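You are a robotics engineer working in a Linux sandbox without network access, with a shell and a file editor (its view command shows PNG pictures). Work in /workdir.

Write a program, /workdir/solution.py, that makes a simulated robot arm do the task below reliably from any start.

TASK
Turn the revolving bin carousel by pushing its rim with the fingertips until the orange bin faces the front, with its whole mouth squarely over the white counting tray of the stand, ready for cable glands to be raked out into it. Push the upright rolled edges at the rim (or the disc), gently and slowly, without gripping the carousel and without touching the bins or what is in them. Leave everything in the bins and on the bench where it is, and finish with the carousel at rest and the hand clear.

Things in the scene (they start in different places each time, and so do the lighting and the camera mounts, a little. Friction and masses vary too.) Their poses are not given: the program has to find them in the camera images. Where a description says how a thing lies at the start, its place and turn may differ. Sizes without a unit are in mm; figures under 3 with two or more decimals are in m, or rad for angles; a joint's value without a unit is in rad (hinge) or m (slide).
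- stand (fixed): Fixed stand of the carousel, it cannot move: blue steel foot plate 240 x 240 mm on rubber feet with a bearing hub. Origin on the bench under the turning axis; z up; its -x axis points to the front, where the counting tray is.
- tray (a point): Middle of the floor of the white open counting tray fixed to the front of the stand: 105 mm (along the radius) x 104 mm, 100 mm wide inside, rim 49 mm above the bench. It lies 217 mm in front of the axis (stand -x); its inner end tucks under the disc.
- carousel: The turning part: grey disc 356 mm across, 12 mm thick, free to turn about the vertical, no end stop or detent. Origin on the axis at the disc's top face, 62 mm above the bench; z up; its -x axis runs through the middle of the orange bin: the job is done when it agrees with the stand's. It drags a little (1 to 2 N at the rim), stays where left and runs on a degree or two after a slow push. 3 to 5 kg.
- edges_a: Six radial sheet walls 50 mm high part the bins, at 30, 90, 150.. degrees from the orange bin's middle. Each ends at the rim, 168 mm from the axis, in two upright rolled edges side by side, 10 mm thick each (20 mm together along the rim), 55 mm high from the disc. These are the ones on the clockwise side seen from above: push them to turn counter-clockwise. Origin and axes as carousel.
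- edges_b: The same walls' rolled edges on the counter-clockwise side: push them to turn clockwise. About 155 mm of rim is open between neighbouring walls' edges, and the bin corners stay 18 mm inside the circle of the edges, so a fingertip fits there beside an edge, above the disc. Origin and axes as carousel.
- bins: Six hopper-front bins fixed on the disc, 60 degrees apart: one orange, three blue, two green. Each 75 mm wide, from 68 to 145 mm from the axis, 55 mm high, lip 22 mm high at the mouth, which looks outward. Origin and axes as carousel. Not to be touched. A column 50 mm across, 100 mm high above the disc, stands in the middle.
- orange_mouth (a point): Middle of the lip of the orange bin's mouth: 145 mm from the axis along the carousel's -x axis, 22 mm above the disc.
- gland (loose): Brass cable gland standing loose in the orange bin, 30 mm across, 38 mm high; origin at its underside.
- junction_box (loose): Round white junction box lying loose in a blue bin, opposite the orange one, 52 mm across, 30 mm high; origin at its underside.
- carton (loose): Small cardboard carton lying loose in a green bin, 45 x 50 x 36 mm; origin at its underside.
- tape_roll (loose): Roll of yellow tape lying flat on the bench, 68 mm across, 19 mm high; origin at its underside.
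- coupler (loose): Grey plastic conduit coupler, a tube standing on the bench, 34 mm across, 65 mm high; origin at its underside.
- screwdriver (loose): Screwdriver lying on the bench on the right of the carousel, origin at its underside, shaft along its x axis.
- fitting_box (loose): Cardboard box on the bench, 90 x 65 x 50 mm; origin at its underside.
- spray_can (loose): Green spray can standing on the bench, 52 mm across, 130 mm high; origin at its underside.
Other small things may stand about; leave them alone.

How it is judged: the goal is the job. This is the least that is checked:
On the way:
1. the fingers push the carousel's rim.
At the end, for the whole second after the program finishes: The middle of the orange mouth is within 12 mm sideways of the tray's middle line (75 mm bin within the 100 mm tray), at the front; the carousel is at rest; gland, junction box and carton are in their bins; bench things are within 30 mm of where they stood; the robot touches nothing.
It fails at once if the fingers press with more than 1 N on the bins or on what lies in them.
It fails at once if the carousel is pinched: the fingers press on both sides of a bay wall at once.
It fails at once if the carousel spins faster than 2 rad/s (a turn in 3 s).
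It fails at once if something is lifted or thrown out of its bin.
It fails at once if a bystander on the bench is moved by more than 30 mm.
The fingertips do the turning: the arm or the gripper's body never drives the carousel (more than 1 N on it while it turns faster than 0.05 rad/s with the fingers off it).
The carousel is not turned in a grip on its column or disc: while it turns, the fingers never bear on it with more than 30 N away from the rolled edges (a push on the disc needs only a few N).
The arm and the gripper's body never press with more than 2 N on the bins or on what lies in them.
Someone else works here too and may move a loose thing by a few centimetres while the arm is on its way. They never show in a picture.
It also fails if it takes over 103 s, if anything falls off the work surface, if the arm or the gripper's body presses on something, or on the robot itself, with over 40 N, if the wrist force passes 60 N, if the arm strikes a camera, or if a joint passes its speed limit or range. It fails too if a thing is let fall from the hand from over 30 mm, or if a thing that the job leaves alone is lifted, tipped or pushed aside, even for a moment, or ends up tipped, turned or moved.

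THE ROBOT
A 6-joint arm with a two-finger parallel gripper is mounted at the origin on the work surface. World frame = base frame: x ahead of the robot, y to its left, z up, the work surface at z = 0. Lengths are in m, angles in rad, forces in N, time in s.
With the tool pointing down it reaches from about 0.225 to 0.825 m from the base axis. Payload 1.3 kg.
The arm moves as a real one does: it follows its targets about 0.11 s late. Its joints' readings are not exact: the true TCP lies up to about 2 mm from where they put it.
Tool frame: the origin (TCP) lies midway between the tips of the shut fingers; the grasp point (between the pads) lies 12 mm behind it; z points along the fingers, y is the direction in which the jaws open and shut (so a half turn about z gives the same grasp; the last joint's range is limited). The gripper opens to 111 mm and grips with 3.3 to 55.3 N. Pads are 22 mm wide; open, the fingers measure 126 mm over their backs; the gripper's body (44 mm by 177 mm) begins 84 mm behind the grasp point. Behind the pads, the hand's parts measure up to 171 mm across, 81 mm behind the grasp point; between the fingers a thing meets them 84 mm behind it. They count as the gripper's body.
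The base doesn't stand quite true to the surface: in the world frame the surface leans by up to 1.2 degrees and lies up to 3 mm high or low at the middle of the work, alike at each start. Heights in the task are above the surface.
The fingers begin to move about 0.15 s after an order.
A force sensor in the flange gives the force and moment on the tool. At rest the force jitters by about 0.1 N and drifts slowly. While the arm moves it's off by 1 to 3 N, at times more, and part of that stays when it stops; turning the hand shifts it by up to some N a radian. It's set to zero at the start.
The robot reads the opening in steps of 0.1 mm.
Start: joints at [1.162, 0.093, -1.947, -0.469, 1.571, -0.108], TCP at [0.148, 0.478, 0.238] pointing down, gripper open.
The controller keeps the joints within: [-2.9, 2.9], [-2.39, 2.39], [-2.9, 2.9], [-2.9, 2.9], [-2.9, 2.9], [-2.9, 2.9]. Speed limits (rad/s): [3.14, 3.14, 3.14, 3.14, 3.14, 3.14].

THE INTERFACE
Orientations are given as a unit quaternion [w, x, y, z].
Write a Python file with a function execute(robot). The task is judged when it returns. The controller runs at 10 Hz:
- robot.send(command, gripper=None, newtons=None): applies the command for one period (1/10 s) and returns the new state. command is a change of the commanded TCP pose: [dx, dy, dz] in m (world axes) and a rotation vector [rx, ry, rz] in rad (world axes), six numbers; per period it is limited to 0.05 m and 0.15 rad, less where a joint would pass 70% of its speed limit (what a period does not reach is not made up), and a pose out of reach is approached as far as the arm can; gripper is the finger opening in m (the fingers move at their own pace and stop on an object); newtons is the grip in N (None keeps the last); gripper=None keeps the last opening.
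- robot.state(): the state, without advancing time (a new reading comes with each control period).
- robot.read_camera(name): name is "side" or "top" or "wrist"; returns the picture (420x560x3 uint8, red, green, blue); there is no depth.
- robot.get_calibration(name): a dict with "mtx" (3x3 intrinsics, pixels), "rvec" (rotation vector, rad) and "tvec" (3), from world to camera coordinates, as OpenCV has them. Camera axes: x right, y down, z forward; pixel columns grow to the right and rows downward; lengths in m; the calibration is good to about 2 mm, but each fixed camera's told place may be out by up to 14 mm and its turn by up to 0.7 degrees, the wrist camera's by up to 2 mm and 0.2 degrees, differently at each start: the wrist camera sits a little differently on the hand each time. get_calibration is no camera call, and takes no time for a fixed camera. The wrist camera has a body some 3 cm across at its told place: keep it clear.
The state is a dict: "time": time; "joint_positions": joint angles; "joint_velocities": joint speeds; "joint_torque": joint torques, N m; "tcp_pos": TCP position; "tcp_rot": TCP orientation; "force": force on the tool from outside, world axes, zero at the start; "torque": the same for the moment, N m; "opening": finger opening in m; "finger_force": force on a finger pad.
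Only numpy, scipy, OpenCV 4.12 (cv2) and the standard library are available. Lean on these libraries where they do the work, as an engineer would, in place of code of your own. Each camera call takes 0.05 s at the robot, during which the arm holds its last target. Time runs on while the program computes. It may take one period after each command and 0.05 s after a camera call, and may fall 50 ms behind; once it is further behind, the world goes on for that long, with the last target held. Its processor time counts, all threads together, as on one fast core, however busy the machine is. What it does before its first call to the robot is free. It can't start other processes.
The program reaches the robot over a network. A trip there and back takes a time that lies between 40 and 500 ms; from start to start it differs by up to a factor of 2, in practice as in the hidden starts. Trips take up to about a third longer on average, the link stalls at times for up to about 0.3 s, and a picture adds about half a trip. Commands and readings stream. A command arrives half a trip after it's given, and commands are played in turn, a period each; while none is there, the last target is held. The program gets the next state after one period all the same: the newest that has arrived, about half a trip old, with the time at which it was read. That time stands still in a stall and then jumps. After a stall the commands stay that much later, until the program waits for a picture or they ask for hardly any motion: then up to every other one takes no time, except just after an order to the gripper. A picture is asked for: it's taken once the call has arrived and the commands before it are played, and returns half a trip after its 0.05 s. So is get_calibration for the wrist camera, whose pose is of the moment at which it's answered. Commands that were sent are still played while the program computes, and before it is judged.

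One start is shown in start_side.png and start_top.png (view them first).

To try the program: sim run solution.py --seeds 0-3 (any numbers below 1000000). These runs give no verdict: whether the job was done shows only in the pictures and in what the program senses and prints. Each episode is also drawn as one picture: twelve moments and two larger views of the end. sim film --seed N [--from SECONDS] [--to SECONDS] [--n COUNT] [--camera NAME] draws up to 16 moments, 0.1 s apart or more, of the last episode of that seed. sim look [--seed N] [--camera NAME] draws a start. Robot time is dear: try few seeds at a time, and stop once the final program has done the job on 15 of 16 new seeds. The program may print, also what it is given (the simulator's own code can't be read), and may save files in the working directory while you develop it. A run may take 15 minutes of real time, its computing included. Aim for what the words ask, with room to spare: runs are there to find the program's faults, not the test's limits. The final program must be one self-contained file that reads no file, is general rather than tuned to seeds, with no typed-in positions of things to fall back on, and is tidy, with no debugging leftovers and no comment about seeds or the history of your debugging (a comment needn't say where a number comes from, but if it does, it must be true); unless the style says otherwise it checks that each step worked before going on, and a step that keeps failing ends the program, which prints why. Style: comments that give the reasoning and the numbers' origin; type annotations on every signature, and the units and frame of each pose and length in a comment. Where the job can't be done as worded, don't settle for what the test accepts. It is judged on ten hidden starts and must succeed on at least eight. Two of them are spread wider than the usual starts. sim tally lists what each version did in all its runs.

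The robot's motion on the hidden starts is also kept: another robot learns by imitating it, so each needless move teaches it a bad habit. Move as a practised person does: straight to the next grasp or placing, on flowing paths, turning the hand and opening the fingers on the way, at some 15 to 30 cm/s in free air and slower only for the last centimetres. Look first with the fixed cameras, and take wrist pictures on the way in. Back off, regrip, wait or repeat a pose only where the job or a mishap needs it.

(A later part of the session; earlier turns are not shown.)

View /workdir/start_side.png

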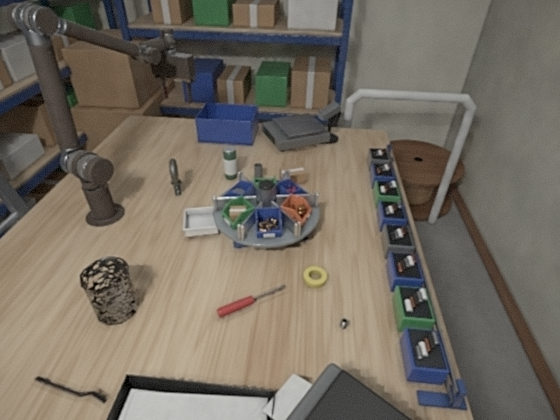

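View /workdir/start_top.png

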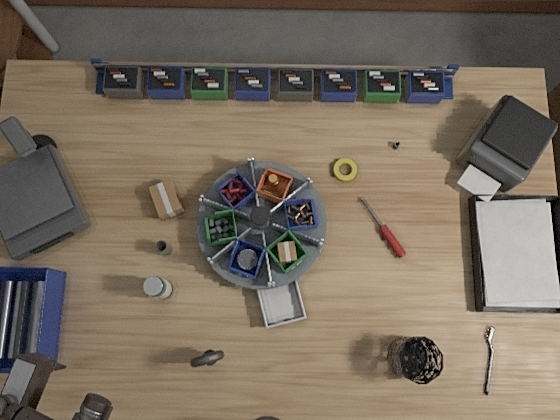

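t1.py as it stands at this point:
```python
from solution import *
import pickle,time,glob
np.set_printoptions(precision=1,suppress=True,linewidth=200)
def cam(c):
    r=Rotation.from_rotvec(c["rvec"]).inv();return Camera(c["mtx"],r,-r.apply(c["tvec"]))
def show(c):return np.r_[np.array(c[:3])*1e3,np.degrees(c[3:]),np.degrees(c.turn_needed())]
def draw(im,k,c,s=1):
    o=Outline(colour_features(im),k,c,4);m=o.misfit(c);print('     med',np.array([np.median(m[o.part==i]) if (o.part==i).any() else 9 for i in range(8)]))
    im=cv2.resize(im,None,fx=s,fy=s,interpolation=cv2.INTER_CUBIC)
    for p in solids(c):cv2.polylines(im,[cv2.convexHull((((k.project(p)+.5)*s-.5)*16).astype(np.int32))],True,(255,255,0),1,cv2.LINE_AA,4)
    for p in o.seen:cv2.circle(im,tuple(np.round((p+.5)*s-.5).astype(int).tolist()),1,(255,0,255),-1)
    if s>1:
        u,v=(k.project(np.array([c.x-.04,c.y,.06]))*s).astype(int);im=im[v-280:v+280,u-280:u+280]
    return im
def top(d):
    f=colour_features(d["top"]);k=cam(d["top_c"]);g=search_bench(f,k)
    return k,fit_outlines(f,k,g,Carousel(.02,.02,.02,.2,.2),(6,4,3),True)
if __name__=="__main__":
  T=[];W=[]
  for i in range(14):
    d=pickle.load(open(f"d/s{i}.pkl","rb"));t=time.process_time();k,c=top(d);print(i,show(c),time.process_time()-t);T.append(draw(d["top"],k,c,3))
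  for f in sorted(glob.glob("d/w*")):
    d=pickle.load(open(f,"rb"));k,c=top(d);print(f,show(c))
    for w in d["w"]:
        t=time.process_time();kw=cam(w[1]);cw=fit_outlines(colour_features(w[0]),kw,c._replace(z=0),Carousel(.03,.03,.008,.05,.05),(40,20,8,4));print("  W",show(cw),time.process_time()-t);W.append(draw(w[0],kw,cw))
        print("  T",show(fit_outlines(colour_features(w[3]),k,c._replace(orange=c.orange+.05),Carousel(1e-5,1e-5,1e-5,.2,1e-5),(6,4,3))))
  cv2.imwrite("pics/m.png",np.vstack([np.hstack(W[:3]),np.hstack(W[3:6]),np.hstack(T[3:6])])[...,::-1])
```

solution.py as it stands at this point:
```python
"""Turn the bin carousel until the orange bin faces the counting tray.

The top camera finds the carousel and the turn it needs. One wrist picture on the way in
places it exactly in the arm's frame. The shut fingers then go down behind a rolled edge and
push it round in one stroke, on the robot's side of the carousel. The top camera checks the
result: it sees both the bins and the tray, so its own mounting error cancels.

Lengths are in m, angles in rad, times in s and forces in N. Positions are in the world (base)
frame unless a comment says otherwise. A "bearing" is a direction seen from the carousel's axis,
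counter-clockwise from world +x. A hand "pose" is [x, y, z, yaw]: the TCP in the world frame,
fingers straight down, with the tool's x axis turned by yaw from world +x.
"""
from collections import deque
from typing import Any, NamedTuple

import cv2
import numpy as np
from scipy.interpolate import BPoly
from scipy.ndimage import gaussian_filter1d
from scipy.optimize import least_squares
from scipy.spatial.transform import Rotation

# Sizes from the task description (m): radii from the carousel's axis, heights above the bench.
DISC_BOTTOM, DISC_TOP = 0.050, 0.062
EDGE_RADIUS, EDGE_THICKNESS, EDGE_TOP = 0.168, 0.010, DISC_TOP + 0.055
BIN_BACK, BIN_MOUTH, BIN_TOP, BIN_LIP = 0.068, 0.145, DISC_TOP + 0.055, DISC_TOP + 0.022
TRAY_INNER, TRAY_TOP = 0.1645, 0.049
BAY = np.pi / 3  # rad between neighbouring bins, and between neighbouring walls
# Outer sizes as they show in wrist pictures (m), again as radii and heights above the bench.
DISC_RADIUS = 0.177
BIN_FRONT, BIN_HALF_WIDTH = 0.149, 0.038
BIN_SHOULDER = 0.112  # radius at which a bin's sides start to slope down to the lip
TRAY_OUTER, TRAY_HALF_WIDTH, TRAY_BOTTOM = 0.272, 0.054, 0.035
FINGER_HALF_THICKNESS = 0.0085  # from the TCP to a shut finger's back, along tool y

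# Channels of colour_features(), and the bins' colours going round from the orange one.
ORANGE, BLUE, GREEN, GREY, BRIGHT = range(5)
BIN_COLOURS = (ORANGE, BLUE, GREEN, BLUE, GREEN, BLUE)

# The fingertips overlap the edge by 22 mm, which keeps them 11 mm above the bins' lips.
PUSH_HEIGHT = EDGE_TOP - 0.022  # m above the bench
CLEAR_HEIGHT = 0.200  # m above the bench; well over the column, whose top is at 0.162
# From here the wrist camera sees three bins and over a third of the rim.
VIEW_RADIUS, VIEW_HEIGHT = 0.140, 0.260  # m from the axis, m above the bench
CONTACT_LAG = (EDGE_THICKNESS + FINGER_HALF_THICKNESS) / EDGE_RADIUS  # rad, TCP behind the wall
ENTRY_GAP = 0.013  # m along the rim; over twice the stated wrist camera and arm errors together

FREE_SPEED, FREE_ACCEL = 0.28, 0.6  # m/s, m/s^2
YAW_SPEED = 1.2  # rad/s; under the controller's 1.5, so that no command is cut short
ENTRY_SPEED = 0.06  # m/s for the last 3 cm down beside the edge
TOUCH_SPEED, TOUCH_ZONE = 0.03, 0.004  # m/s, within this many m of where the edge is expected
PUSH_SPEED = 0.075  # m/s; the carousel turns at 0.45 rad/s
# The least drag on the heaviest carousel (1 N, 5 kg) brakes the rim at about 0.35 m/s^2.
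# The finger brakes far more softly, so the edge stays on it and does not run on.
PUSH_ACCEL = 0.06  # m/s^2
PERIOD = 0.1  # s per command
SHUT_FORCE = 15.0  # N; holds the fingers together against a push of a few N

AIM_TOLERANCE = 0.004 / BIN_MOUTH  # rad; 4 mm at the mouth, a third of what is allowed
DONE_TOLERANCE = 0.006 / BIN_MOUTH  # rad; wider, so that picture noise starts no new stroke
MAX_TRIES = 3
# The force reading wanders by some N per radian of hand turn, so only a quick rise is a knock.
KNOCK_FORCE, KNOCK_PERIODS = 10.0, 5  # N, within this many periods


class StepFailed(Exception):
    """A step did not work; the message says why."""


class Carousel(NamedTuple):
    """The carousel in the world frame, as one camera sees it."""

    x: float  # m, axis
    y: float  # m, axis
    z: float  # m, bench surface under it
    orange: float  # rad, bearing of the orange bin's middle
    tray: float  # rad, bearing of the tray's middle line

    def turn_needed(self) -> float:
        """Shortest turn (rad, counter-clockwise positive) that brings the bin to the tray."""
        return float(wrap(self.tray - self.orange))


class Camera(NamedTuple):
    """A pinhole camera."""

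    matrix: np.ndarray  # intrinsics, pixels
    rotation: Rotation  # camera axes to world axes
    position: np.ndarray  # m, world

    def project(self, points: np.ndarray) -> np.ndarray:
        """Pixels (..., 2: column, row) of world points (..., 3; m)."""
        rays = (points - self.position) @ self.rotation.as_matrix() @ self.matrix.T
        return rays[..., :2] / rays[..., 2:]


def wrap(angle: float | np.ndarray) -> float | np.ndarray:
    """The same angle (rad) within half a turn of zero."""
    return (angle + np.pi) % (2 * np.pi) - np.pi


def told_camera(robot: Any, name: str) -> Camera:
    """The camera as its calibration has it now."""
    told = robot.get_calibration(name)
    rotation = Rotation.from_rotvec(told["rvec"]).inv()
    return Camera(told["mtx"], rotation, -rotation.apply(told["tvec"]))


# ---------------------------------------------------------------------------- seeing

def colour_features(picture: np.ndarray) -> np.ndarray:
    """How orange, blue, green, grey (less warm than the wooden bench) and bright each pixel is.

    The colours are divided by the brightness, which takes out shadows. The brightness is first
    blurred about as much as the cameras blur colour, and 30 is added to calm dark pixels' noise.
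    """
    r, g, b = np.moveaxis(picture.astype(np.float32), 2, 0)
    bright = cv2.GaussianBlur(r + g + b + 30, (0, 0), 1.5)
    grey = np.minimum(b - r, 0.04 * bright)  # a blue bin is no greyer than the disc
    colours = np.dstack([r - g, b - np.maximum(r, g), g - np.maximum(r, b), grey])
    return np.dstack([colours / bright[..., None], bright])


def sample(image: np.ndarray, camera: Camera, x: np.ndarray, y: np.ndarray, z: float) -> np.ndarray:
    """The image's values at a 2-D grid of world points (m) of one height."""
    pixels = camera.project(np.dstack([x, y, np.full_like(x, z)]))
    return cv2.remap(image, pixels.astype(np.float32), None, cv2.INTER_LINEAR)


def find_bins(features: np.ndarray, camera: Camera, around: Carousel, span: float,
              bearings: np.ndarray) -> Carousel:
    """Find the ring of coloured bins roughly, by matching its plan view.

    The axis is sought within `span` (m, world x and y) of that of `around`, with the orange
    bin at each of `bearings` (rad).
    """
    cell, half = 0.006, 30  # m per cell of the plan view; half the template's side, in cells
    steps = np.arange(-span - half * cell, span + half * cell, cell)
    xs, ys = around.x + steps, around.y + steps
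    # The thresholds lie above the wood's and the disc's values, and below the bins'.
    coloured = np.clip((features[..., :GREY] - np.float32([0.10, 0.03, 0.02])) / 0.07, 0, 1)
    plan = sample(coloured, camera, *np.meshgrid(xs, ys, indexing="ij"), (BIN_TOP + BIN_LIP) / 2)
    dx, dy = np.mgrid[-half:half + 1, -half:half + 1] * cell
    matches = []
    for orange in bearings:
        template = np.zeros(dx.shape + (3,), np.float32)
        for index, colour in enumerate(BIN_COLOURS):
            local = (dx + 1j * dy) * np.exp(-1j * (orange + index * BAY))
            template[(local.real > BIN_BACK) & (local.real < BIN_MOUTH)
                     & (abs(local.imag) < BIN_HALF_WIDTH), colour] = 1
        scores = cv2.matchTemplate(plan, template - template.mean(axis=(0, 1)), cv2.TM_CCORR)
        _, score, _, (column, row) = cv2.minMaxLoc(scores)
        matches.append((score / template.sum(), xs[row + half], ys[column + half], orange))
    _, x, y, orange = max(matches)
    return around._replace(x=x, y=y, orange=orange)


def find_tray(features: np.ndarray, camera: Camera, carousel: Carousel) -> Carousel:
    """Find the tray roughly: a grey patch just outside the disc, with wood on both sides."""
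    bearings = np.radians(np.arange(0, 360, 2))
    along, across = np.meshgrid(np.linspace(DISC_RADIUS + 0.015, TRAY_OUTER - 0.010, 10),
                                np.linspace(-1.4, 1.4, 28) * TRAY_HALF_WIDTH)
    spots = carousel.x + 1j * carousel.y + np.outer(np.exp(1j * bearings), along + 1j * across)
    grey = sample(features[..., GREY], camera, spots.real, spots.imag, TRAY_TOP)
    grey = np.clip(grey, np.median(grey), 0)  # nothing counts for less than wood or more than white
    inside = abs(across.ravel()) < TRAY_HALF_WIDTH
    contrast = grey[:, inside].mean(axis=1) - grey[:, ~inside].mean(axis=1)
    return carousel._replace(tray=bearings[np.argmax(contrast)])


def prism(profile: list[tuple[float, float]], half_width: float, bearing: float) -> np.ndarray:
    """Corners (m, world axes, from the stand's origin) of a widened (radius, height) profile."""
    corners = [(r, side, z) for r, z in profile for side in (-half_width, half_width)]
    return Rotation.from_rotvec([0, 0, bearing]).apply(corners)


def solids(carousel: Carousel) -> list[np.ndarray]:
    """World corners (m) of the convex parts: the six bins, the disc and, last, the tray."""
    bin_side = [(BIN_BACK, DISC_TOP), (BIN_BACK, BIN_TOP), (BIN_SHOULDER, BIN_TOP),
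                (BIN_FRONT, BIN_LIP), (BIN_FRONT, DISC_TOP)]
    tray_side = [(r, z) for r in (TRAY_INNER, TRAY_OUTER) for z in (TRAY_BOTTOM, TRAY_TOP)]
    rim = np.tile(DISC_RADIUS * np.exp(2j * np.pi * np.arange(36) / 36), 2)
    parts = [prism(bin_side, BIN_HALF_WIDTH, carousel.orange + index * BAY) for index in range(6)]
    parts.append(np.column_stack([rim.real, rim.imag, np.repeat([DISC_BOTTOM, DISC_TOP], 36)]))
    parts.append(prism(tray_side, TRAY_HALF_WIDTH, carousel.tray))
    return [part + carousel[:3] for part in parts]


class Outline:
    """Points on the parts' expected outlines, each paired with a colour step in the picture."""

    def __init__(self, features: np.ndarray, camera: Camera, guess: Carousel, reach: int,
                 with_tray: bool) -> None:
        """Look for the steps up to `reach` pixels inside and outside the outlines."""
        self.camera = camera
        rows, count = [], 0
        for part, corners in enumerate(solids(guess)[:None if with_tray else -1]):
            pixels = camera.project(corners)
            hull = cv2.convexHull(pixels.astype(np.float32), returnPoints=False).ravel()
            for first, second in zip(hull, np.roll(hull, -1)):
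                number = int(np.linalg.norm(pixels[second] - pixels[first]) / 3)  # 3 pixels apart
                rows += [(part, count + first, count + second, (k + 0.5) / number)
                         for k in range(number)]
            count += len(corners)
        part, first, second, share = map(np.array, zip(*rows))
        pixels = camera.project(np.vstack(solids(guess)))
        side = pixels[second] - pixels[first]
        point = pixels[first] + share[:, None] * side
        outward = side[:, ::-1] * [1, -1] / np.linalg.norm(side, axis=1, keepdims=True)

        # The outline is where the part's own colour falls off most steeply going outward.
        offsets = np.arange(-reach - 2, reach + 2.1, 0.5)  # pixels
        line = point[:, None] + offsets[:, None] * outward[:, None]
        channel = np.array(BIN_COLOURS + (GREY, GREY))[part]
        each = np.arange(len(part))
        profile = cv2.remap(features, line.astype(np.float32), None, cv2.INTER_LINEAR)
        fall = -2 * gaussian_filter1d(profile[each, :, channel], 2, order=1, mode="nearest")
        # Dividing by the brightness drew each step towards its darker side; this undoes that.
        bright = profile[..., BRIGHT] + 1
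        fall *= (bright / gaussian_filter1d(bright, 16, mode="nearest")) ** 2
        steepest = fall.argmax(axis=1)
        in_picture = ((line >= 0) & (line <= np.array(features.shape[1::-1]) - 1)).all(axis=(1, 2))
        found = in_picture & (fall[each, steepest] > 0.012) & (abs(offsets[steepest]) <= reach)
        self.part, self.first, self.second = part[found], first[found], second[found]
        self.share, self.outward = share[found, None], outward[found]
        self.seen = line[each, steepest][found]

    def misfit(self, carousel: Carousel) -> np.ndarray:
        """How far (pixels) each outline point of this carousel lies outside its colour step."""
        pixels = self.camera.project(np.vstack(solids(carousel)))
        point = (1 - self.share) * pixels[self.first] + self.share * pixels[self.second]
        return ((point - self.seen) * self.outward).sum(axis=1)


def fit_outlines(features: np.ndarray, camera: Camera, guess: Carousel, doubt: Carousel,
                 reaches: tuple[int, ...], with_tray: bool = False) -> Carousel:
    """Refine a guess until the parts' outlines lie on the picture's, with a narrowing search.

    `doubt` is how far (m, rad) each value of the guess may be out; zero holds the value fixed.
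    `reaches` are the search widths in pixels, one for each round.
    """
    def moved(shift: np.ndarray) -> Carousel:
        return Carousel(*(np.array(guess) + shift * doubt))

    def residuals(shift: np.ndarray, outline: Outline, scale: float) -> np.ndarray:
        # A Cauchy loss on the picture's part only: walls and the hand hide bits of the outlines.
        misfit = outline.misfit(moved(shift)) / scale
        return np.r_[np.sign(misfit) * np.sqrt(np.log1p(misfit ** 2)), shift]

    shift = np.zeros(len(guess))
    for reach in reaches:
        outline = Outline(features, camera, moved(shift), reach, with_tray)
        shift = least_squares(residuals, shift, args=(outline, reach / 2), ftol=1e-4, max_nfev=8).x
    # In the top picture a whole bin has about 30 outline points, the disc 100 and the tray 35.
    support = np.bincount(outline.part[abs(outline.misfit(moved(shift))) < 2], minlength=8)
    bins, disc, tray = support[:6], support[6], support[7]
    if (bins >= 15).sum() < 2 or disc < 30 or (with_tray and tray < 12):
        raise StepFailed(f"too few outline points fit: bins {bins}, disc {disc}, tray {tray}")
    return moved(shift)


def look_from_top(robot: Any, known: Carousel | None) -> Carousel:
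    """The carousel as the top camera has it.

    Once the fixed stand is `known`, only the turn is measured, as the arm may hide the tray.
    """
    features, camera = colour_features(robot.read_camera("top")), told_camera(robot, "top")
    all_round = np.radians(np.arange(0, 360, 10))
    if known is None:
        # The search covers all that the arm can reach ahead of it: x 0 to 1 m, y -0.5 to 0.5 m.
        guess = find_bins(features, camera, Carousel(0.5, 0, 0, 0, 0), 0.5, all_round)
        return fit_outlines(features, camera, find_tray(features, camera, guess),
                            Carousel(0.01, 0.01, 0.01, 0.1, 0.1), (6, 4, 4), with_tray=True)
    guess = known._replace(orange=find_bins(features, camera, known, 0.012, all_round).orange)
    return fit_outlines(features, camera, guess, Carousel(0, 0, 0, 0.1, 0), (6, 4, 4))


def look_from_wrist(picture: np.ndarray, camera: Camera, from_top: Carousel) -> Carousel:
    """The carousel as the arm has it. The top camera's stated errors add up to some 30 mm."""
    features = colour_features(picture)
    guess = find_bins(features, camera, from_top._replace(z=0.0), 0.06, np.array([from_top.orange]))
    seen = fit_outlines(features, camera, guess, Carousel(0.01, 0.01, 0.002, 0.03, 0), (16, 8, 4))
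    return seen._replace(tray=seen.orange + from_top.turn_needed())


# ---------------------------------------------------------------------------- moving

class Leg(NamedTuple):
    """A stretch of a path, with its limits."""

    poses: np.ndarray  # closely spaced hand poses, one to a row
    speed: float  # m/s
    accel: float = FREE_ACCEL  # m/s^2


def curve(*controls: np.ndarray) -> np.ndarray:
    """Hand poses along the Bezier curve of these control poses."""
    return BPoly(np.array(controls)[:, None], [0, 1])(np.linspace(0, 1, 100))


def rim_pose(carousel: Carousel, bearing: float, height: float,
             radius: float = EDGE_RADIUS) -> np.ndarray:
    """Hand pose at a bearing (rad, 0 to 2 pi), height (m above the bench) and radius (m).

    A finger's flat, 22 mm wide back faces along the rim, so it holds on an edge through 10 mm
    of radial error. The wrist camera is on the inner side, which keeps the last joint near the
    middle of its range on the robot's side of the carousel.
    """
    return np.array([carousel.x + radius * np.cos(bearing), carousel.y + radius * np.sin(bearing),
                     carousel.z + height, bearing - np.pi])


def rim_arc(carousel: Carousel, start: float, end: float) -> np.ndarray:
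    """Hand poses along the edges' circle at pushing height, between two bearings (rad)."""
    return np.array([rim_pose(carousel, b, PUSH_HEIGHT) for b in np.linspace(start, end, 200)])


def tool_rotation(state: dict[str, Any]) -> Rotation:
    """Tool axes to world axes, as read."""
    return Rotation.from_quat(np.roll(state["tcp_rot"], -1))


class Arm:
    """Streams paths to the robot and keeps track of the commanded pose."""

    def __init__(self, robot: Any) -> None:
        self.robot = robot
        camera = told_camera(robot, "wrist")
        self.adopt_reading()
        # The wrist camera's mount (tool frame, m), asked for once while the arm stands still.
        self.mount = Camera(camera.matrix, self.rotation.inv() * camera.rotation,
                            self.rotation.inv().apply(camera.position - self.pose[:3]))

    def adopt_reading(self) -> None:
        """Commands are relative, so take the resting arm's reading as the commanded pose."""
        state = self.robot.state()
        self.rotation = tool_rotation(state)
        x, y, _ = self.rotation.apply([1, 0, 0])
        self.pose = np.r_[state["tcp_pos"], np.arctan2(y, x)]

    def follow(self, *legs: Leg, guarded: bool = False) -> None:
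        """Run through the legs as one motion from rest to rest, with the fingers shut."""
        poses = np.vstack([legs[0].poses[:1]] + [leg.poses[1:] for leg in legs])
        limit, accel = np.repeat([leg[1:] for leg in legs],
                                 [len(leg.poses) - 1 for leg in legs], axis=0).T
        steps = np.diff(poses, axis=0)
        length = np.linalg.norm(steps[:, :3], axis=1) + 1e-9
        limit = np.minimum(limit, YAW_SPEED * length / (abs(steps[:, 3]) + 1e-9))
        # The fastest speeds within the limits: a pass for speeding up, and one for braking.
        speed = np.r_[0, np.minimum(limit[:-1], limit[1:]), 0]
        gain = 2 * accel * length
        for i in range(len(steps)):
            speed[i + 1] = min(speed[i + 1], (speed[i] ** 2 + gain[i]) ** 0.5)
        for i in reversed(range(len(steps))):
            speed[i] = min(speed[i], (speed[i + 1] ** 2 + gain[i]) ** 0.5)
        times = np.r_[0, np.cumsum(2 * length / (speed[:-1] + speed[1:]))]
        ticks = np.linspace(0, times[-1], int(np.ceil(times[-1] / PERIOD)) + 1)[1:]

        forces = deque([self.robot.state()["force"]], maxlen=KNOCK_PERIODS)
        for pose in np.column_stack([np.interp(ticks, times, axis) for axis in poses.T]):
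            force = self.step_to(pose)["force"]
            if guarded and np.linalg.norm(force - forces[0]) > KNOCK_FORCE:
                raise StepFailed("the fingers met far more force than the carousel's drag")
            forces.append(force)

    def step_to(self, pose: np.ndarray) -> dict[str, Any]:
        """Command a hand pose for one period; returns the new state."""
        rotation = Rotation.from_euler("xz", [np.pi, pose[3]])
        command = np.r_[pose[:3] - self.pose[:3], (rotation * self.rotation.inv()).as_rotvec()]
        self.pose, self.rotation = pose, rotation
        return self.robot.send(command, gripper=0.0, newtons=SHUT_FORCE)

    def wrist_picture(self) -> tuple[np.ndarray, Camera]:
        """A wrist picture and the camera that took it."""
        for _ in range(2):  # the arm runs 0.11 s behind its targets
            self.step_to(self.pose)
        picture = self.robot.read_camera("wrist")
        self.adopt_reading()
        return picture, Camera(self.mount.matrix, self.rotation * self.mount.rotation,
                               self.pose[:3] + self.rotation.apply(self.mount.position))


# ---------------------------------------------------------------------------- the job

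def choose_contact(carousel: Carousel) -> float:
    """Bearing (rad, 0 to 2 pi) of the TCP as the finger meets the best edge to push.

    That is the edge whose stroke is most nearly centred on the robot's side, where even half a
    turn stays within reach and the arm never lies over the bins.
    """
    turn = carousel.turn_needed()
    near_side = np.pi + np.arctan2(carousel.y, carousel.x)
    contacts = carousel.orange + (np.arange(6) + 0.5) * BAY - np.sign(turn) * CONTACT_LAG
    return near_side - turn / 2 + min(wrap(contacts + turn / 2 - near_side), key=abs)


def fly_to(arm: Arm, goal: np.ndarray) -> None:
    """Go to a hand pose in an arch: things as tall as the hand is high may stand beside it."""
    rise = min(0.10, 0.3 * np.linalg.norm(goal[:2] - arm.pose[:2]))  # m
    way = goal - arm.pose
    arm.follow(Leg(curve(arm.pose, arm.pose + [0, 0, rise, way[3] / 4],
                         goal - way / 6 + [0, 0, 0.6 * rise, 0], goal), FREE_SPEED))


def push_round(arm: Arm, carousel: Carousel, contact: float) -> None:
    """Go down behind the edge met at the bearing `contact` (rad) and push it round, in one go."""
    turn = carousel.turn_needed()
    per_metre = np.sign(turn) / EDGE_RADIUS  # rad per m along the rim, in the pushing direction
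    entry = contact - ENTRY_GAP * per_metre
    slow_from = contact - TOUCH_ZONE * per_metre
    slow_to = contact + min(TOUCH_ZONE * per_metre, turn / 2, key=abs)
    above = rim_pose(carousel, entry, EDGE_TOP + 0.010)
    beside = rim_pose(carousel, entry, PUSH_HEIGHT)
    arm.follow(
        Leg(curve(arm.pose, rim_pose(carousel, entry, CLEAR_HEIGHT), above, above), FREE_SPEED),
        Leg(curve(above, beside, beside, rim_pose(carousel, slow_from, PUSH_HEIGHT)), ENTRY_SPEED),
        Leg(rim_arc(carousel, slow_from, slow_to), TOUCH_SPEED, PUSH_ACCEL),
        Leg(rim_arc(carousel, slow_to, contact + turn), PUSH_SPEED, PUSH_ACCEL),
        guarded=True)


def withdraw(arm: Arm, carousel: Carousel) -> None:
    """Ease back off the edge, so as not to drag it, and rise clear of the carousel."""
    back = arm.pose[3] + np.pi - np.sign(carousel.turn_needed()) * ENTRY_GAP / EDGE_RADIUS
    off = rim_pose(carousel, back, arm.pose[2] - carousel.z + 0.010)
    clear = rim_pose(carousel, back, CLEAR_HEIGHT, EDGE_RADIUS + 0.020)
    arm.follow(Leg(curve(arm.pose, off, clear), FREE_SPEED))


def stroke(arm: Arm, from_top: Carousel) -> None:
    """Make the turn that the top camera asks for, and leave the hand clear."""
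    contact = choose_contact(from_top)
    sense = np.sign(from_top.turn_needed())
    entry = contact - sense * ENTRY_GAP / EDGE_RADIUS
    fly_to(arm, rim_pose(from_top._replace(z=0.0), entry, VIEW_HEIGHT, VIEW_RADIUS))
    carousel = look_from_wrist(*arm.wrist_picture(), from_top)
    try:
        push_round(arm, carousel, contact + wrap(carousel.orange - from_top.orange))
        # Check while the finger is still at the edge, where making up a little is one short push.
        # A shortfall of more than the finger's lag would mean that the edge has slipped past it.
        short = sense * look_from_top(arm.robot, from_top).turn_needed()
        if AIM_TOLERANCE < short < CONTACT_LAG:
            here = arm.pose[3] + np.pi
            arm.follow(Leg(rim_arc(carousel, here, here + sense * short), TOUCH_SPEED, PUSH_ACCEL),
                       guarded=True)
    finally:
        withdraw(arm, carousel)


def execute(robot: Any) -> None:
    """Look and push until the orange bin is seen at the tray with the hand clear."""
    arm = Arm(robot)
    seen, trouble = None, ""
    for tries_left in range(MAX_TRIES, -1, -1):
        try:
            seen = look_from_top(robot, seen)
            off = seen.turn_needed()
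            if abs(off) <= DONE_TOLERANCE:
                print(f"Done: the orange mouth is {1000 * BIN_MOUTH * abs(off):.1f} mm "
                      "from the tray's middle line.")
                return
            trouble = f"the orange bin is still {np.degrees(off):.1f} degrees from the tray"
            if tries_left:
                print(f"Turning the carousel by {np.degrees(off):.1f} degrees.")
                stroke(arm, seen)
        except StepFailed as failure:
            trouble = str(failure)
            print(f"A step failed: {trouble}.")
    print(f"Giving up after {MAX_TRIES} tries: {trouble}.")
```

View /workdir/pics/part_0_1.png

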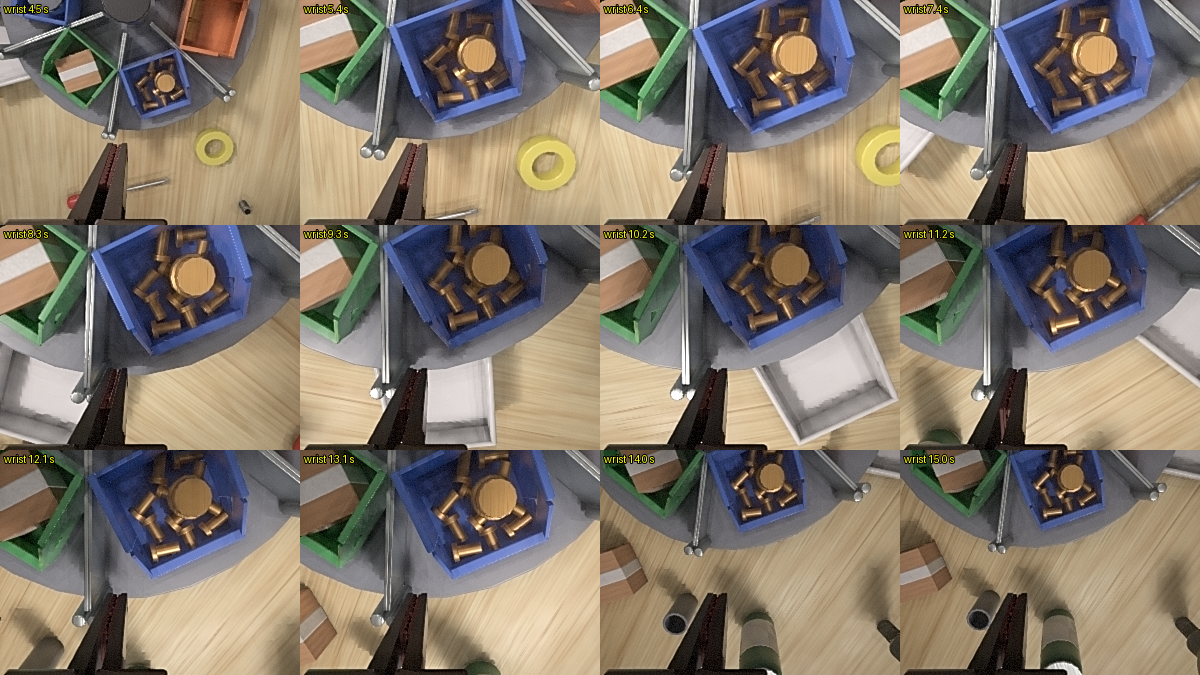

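```bash
cd /workdir; sed -i "s/overlap the edge by 22 mm, which keeps them 11 mm above/overlap the edge by 19 mm, which keeps them 14 mm above/; s/PUSH_HEIGHT = EDGE_TOP - 0.022/PUSH_HEIGHT = EDGE_TOP - 0.019/" solution.py
cat > t4.py <<'E'
from solution import *
import pickle
class Rb:
    def __init__(s,im,c):s.im,s.c=im,c
    def read_camera(s,n):return s.im
    def get_calibration(s,n):return s.c
rng=np.random.default_rng(0)
for name,g,sat in[("dark",[.5]*3,1),("bright",[1.45]*3,1),("warm",[1.12,1,.85],1),("cool",[.9,1,1.13],1),("green",[.95,1.07,.95],1),("pale",[1]*3,.7)]:
    o=[]
    for i in range(14):
        d=pickle.load(open(f"d/s{i}.pkl","rb"));a=look_from_top(Rb(d["top"],d["top_c"]),None)
        f=d["top"]*np.array(g,float);m=f.mean(2,keepdims=True);im=np.clip(m+(f-m)*sat+rng.normal(0,2,f.shape),0,255).astype(np.uint8)
        try:o.append(round(float(np.degrees(wrap(look_from_top(Rb(im,d["top_c"]),None).turn_needed()-a.turn_needed()))),1))
        except StepFailed as e:o.append(str(e)[27:])
    print(name,o)
E
python3 t4.py; cat solution.py dbg_tail.py > dbg.py; sim run dbg.py --seeds 3-7 | grep -v drawn; python3 - <<'E'
import pickle,glob,numpy as np
for f in glob.glob("d/r*"):
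    L=pickle.load(open(f,"rb"));c=L["fit"][1];P=np.array([p for p,s in L["s"]]);F=np.array([s["force"] for p,s in L["s"]]);T=np.array([s["tcp_pos"] for p,s in L["s"]])-c[:3]
    low=T[:,2]<.105;r=np.hypot(*T[low,:2].T)
    print(f,"dF %.1f"%np.linalg.norm(F[5:]-F[:-5],axis=1)[P[5:,2]<.23].max(),"r %.1f %.1f z %.1f"%(r.min()*1e3,r.max()*1e3,T[:,2].min()*1e3))
E
```

```text
dark [-0.4, -0.1, -0.0, 0.0, 0.1, 0.1, 0.0, 0.1, 0.2, 0.1, 0.0, -0.2, -0.0, -0.1]
bright [-0.1, 0.1, -0.1, -0.1, 0.2, -0.3, -0.0, -0.1, -0.1, -0.0, 0.0, 0.2, -0.2, 0.2]
warm [0.3, 0.1, 0.2, 0.1, -0.3, 0.0, -0.1, 0.2, 0.0, 0.5, -0.1, -0.3, -0.2, -0.5]
cool [-0.7, -0.0, 0.0, -0.2, 0.0, -0.4, -0.2, -0.2, 0.0, 0.0, 0.1, -0.3, -0.2, 0.1]
green [0.1, 0.2, -0.2, 0.3, -0.0, -0.4, 0.1, -0.2, 0.2, -0.0, -0.1, -0.1, -0.1, 0.0]
pale [-0.1, -0.2, -0.0, 0.0, 0.2, 0.0, 0.0, -0.3, 0.0, 0.1, 0.1, -0.3, 0.2, 0.5]
seed 3: ran (14.02 s, 0.39 s of it while the program computed)
  peaks (forces smoothed over 0.04 s; joint_speed as a share of its limit): {'wrist_N': 2.85, 'joint_speed': 0.23}
  printed:
      fit [634.2, -80.0, 1.7, 268.1, 183.3, -84.8] [33 32 33 34 33 35 91 38]
    Turning the carousel by -84.8 degrees.
      fit [633.2, -67.6, -0.4, 268.5, 183.3, -85.3] [116  50   0   0   3  74 151   0]
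      fit [634.2, -80.0, 1.7, 183.0, 183.3, 0.3] [21 33 32 33 29 28 80  0]
      fit [634.2, -80.0, 1.7, 182.8, 183.3, 0.5] [20 31 31 32 27 30 79  0]
    Done: the orange mouth is 1.1 mm from the tray's middle line.
    /workdir/d/r63416.pkl
seed 4: ran (13.03 s, 0.38 s of it while the program computed)
  peaks (forces smoothed over 0.04 s; joint_speed as a share of its limit): {'wrist_N': 2.43, 'joint_speed': 0.26}
  printed:
      fit [564.5, 94.2, -11.1, 251.4, 162.7, -88.7] [30 32 29 28 32 36 94 38]
    Turning the carousel by -88.7 degrees.
      fit [574.7, 94.0, -2.8, 252.3, 162.7, -89.6] [118  58   0   0  12 104 147   0]
      fit [564.5, 94.2, -11.1, 162.5, 162.7, 0.2] [38 37 33 29 29 31 81  0]
      fit [564.5, 94.2, -11.1, 162.3, 162.7, 0.5] [37 38 34 31 32 33 86  0]
    Done: the orange mouth is 1.2 mm from the tray's middle line.
    /workdir/d/r56445.pkl
seed 5: ran (11.18 s, 0.38 s of it while the program computed)
  peaks (forces smoothed over 0.04 s; joint_speed as a share of its limit): {'wrist_N': 2.48, 'joint_speed': 0.3}
  printed:
      fit [560.7, 169.6, -9.5, 223.8, 170.7, -53.1] [33 35 31 31 28 30 93 39]
    Turning the carousel by -53.1 degrees.
      fit [563.7, 169.5, -4.0, 224.2, 170.7, -53.5] [ 93  61   0   0  34  97 138   0]
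      fit [560.7, 169.6, -9.5, 170.4, 170.7, 0.3] [34 34 32 28 32 33 78  0]
      fit [560.7, 169.6, -9.5, 170.1, 170.7, 0.5] [36 37 31 27 32 32 84  0]
    Done: the orange mouth is 1.4 mm from the tray's middle line.
    /workdir/d/r56065.pkl
seed 6: ran (15.56 s, 0.38 s of it while the program computed)
  peaks (forces smoothed over 0.04 s; joint_speed as a share of its limit): {'wrist_N': 3.9, 'joint_speed': 0.27}
  printed:
      fit [582.6, 53.1, 2.5, 307.8, 175.5, -132.3] [29 29 28 37 38 35 94 39]
    Turning the carousel by -132.3 degrees.
      fit [589.3, 57.9, -0.6, 307.6, 175.5, -132.1] [ 59   0   0   4  83 131 138   0]
      fit [582.6, 53.1, 2.5, 175.1, 175.5, 0.4] [39 38 32 33 28 29 76  0]
      fit [582.6, 53.1, 2.5, 174.9, 175.5, 0.5] [39 38 33 30 29 30 84  0]
    Done: the orange mouth is 1.4 mm from the tray's middle line.
    /workdir/d/r58259.pkl
seed 7: ran (12.38 s, 0.37 s of it while the program computed)
  peaks (forces smoothed over 0.04 s; joint_speed as a share of its limit): {'wrist_N': 2.73, 'joint_speed': 0.26}
  printed:
      fit [616.1, 121.1, -3.8, 79.3, 169.3, 90.0] [31 37 37 32 28 30 93 39]
    Turning the carousel by 90.0 degrees.
      fit [617.1, 120.5, -3.1, 78.5, 169.3, 90.8] [ 61  90  83  17   0   0 162   0]
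      fit [616.1, 121.1, -3.8, 169.4, 169.3, -0.1] [33 31 27 33 28 29 69  0]
      fit [616.1, 121.1, -3.8, 169.6, 169.3, -0.3] [35 32 31 31 25 31 74  0]
    Done: the orange mouth is 0.8 mm from the tray's middle line.
    /workdir/d/r61606.pkl
5 run
d/r61606.pkl dF 4.7 r 167.5 170.8 z 94.5
d/r56445.pkl dF 2.9 r 167.7 170.6 z 94.4
d/r57707.pkl dF 4.2 r 166.8 172.0 z 92.9
d/r63416.pkl dF 3.2 r 166.2 171.5 z 91.7
d/r56661.pkl dF 5.9 r 164.9 170.3 z 89.6
d/r59851.pkl dF 3.8 r 167.6 170.9 z 90.2
d/r58259.pkl dF 4.6 r 168.3 170.5 z 94.1
d/r56065.pkl dF 3.7 r 168.1 170.8 z 94.8
```

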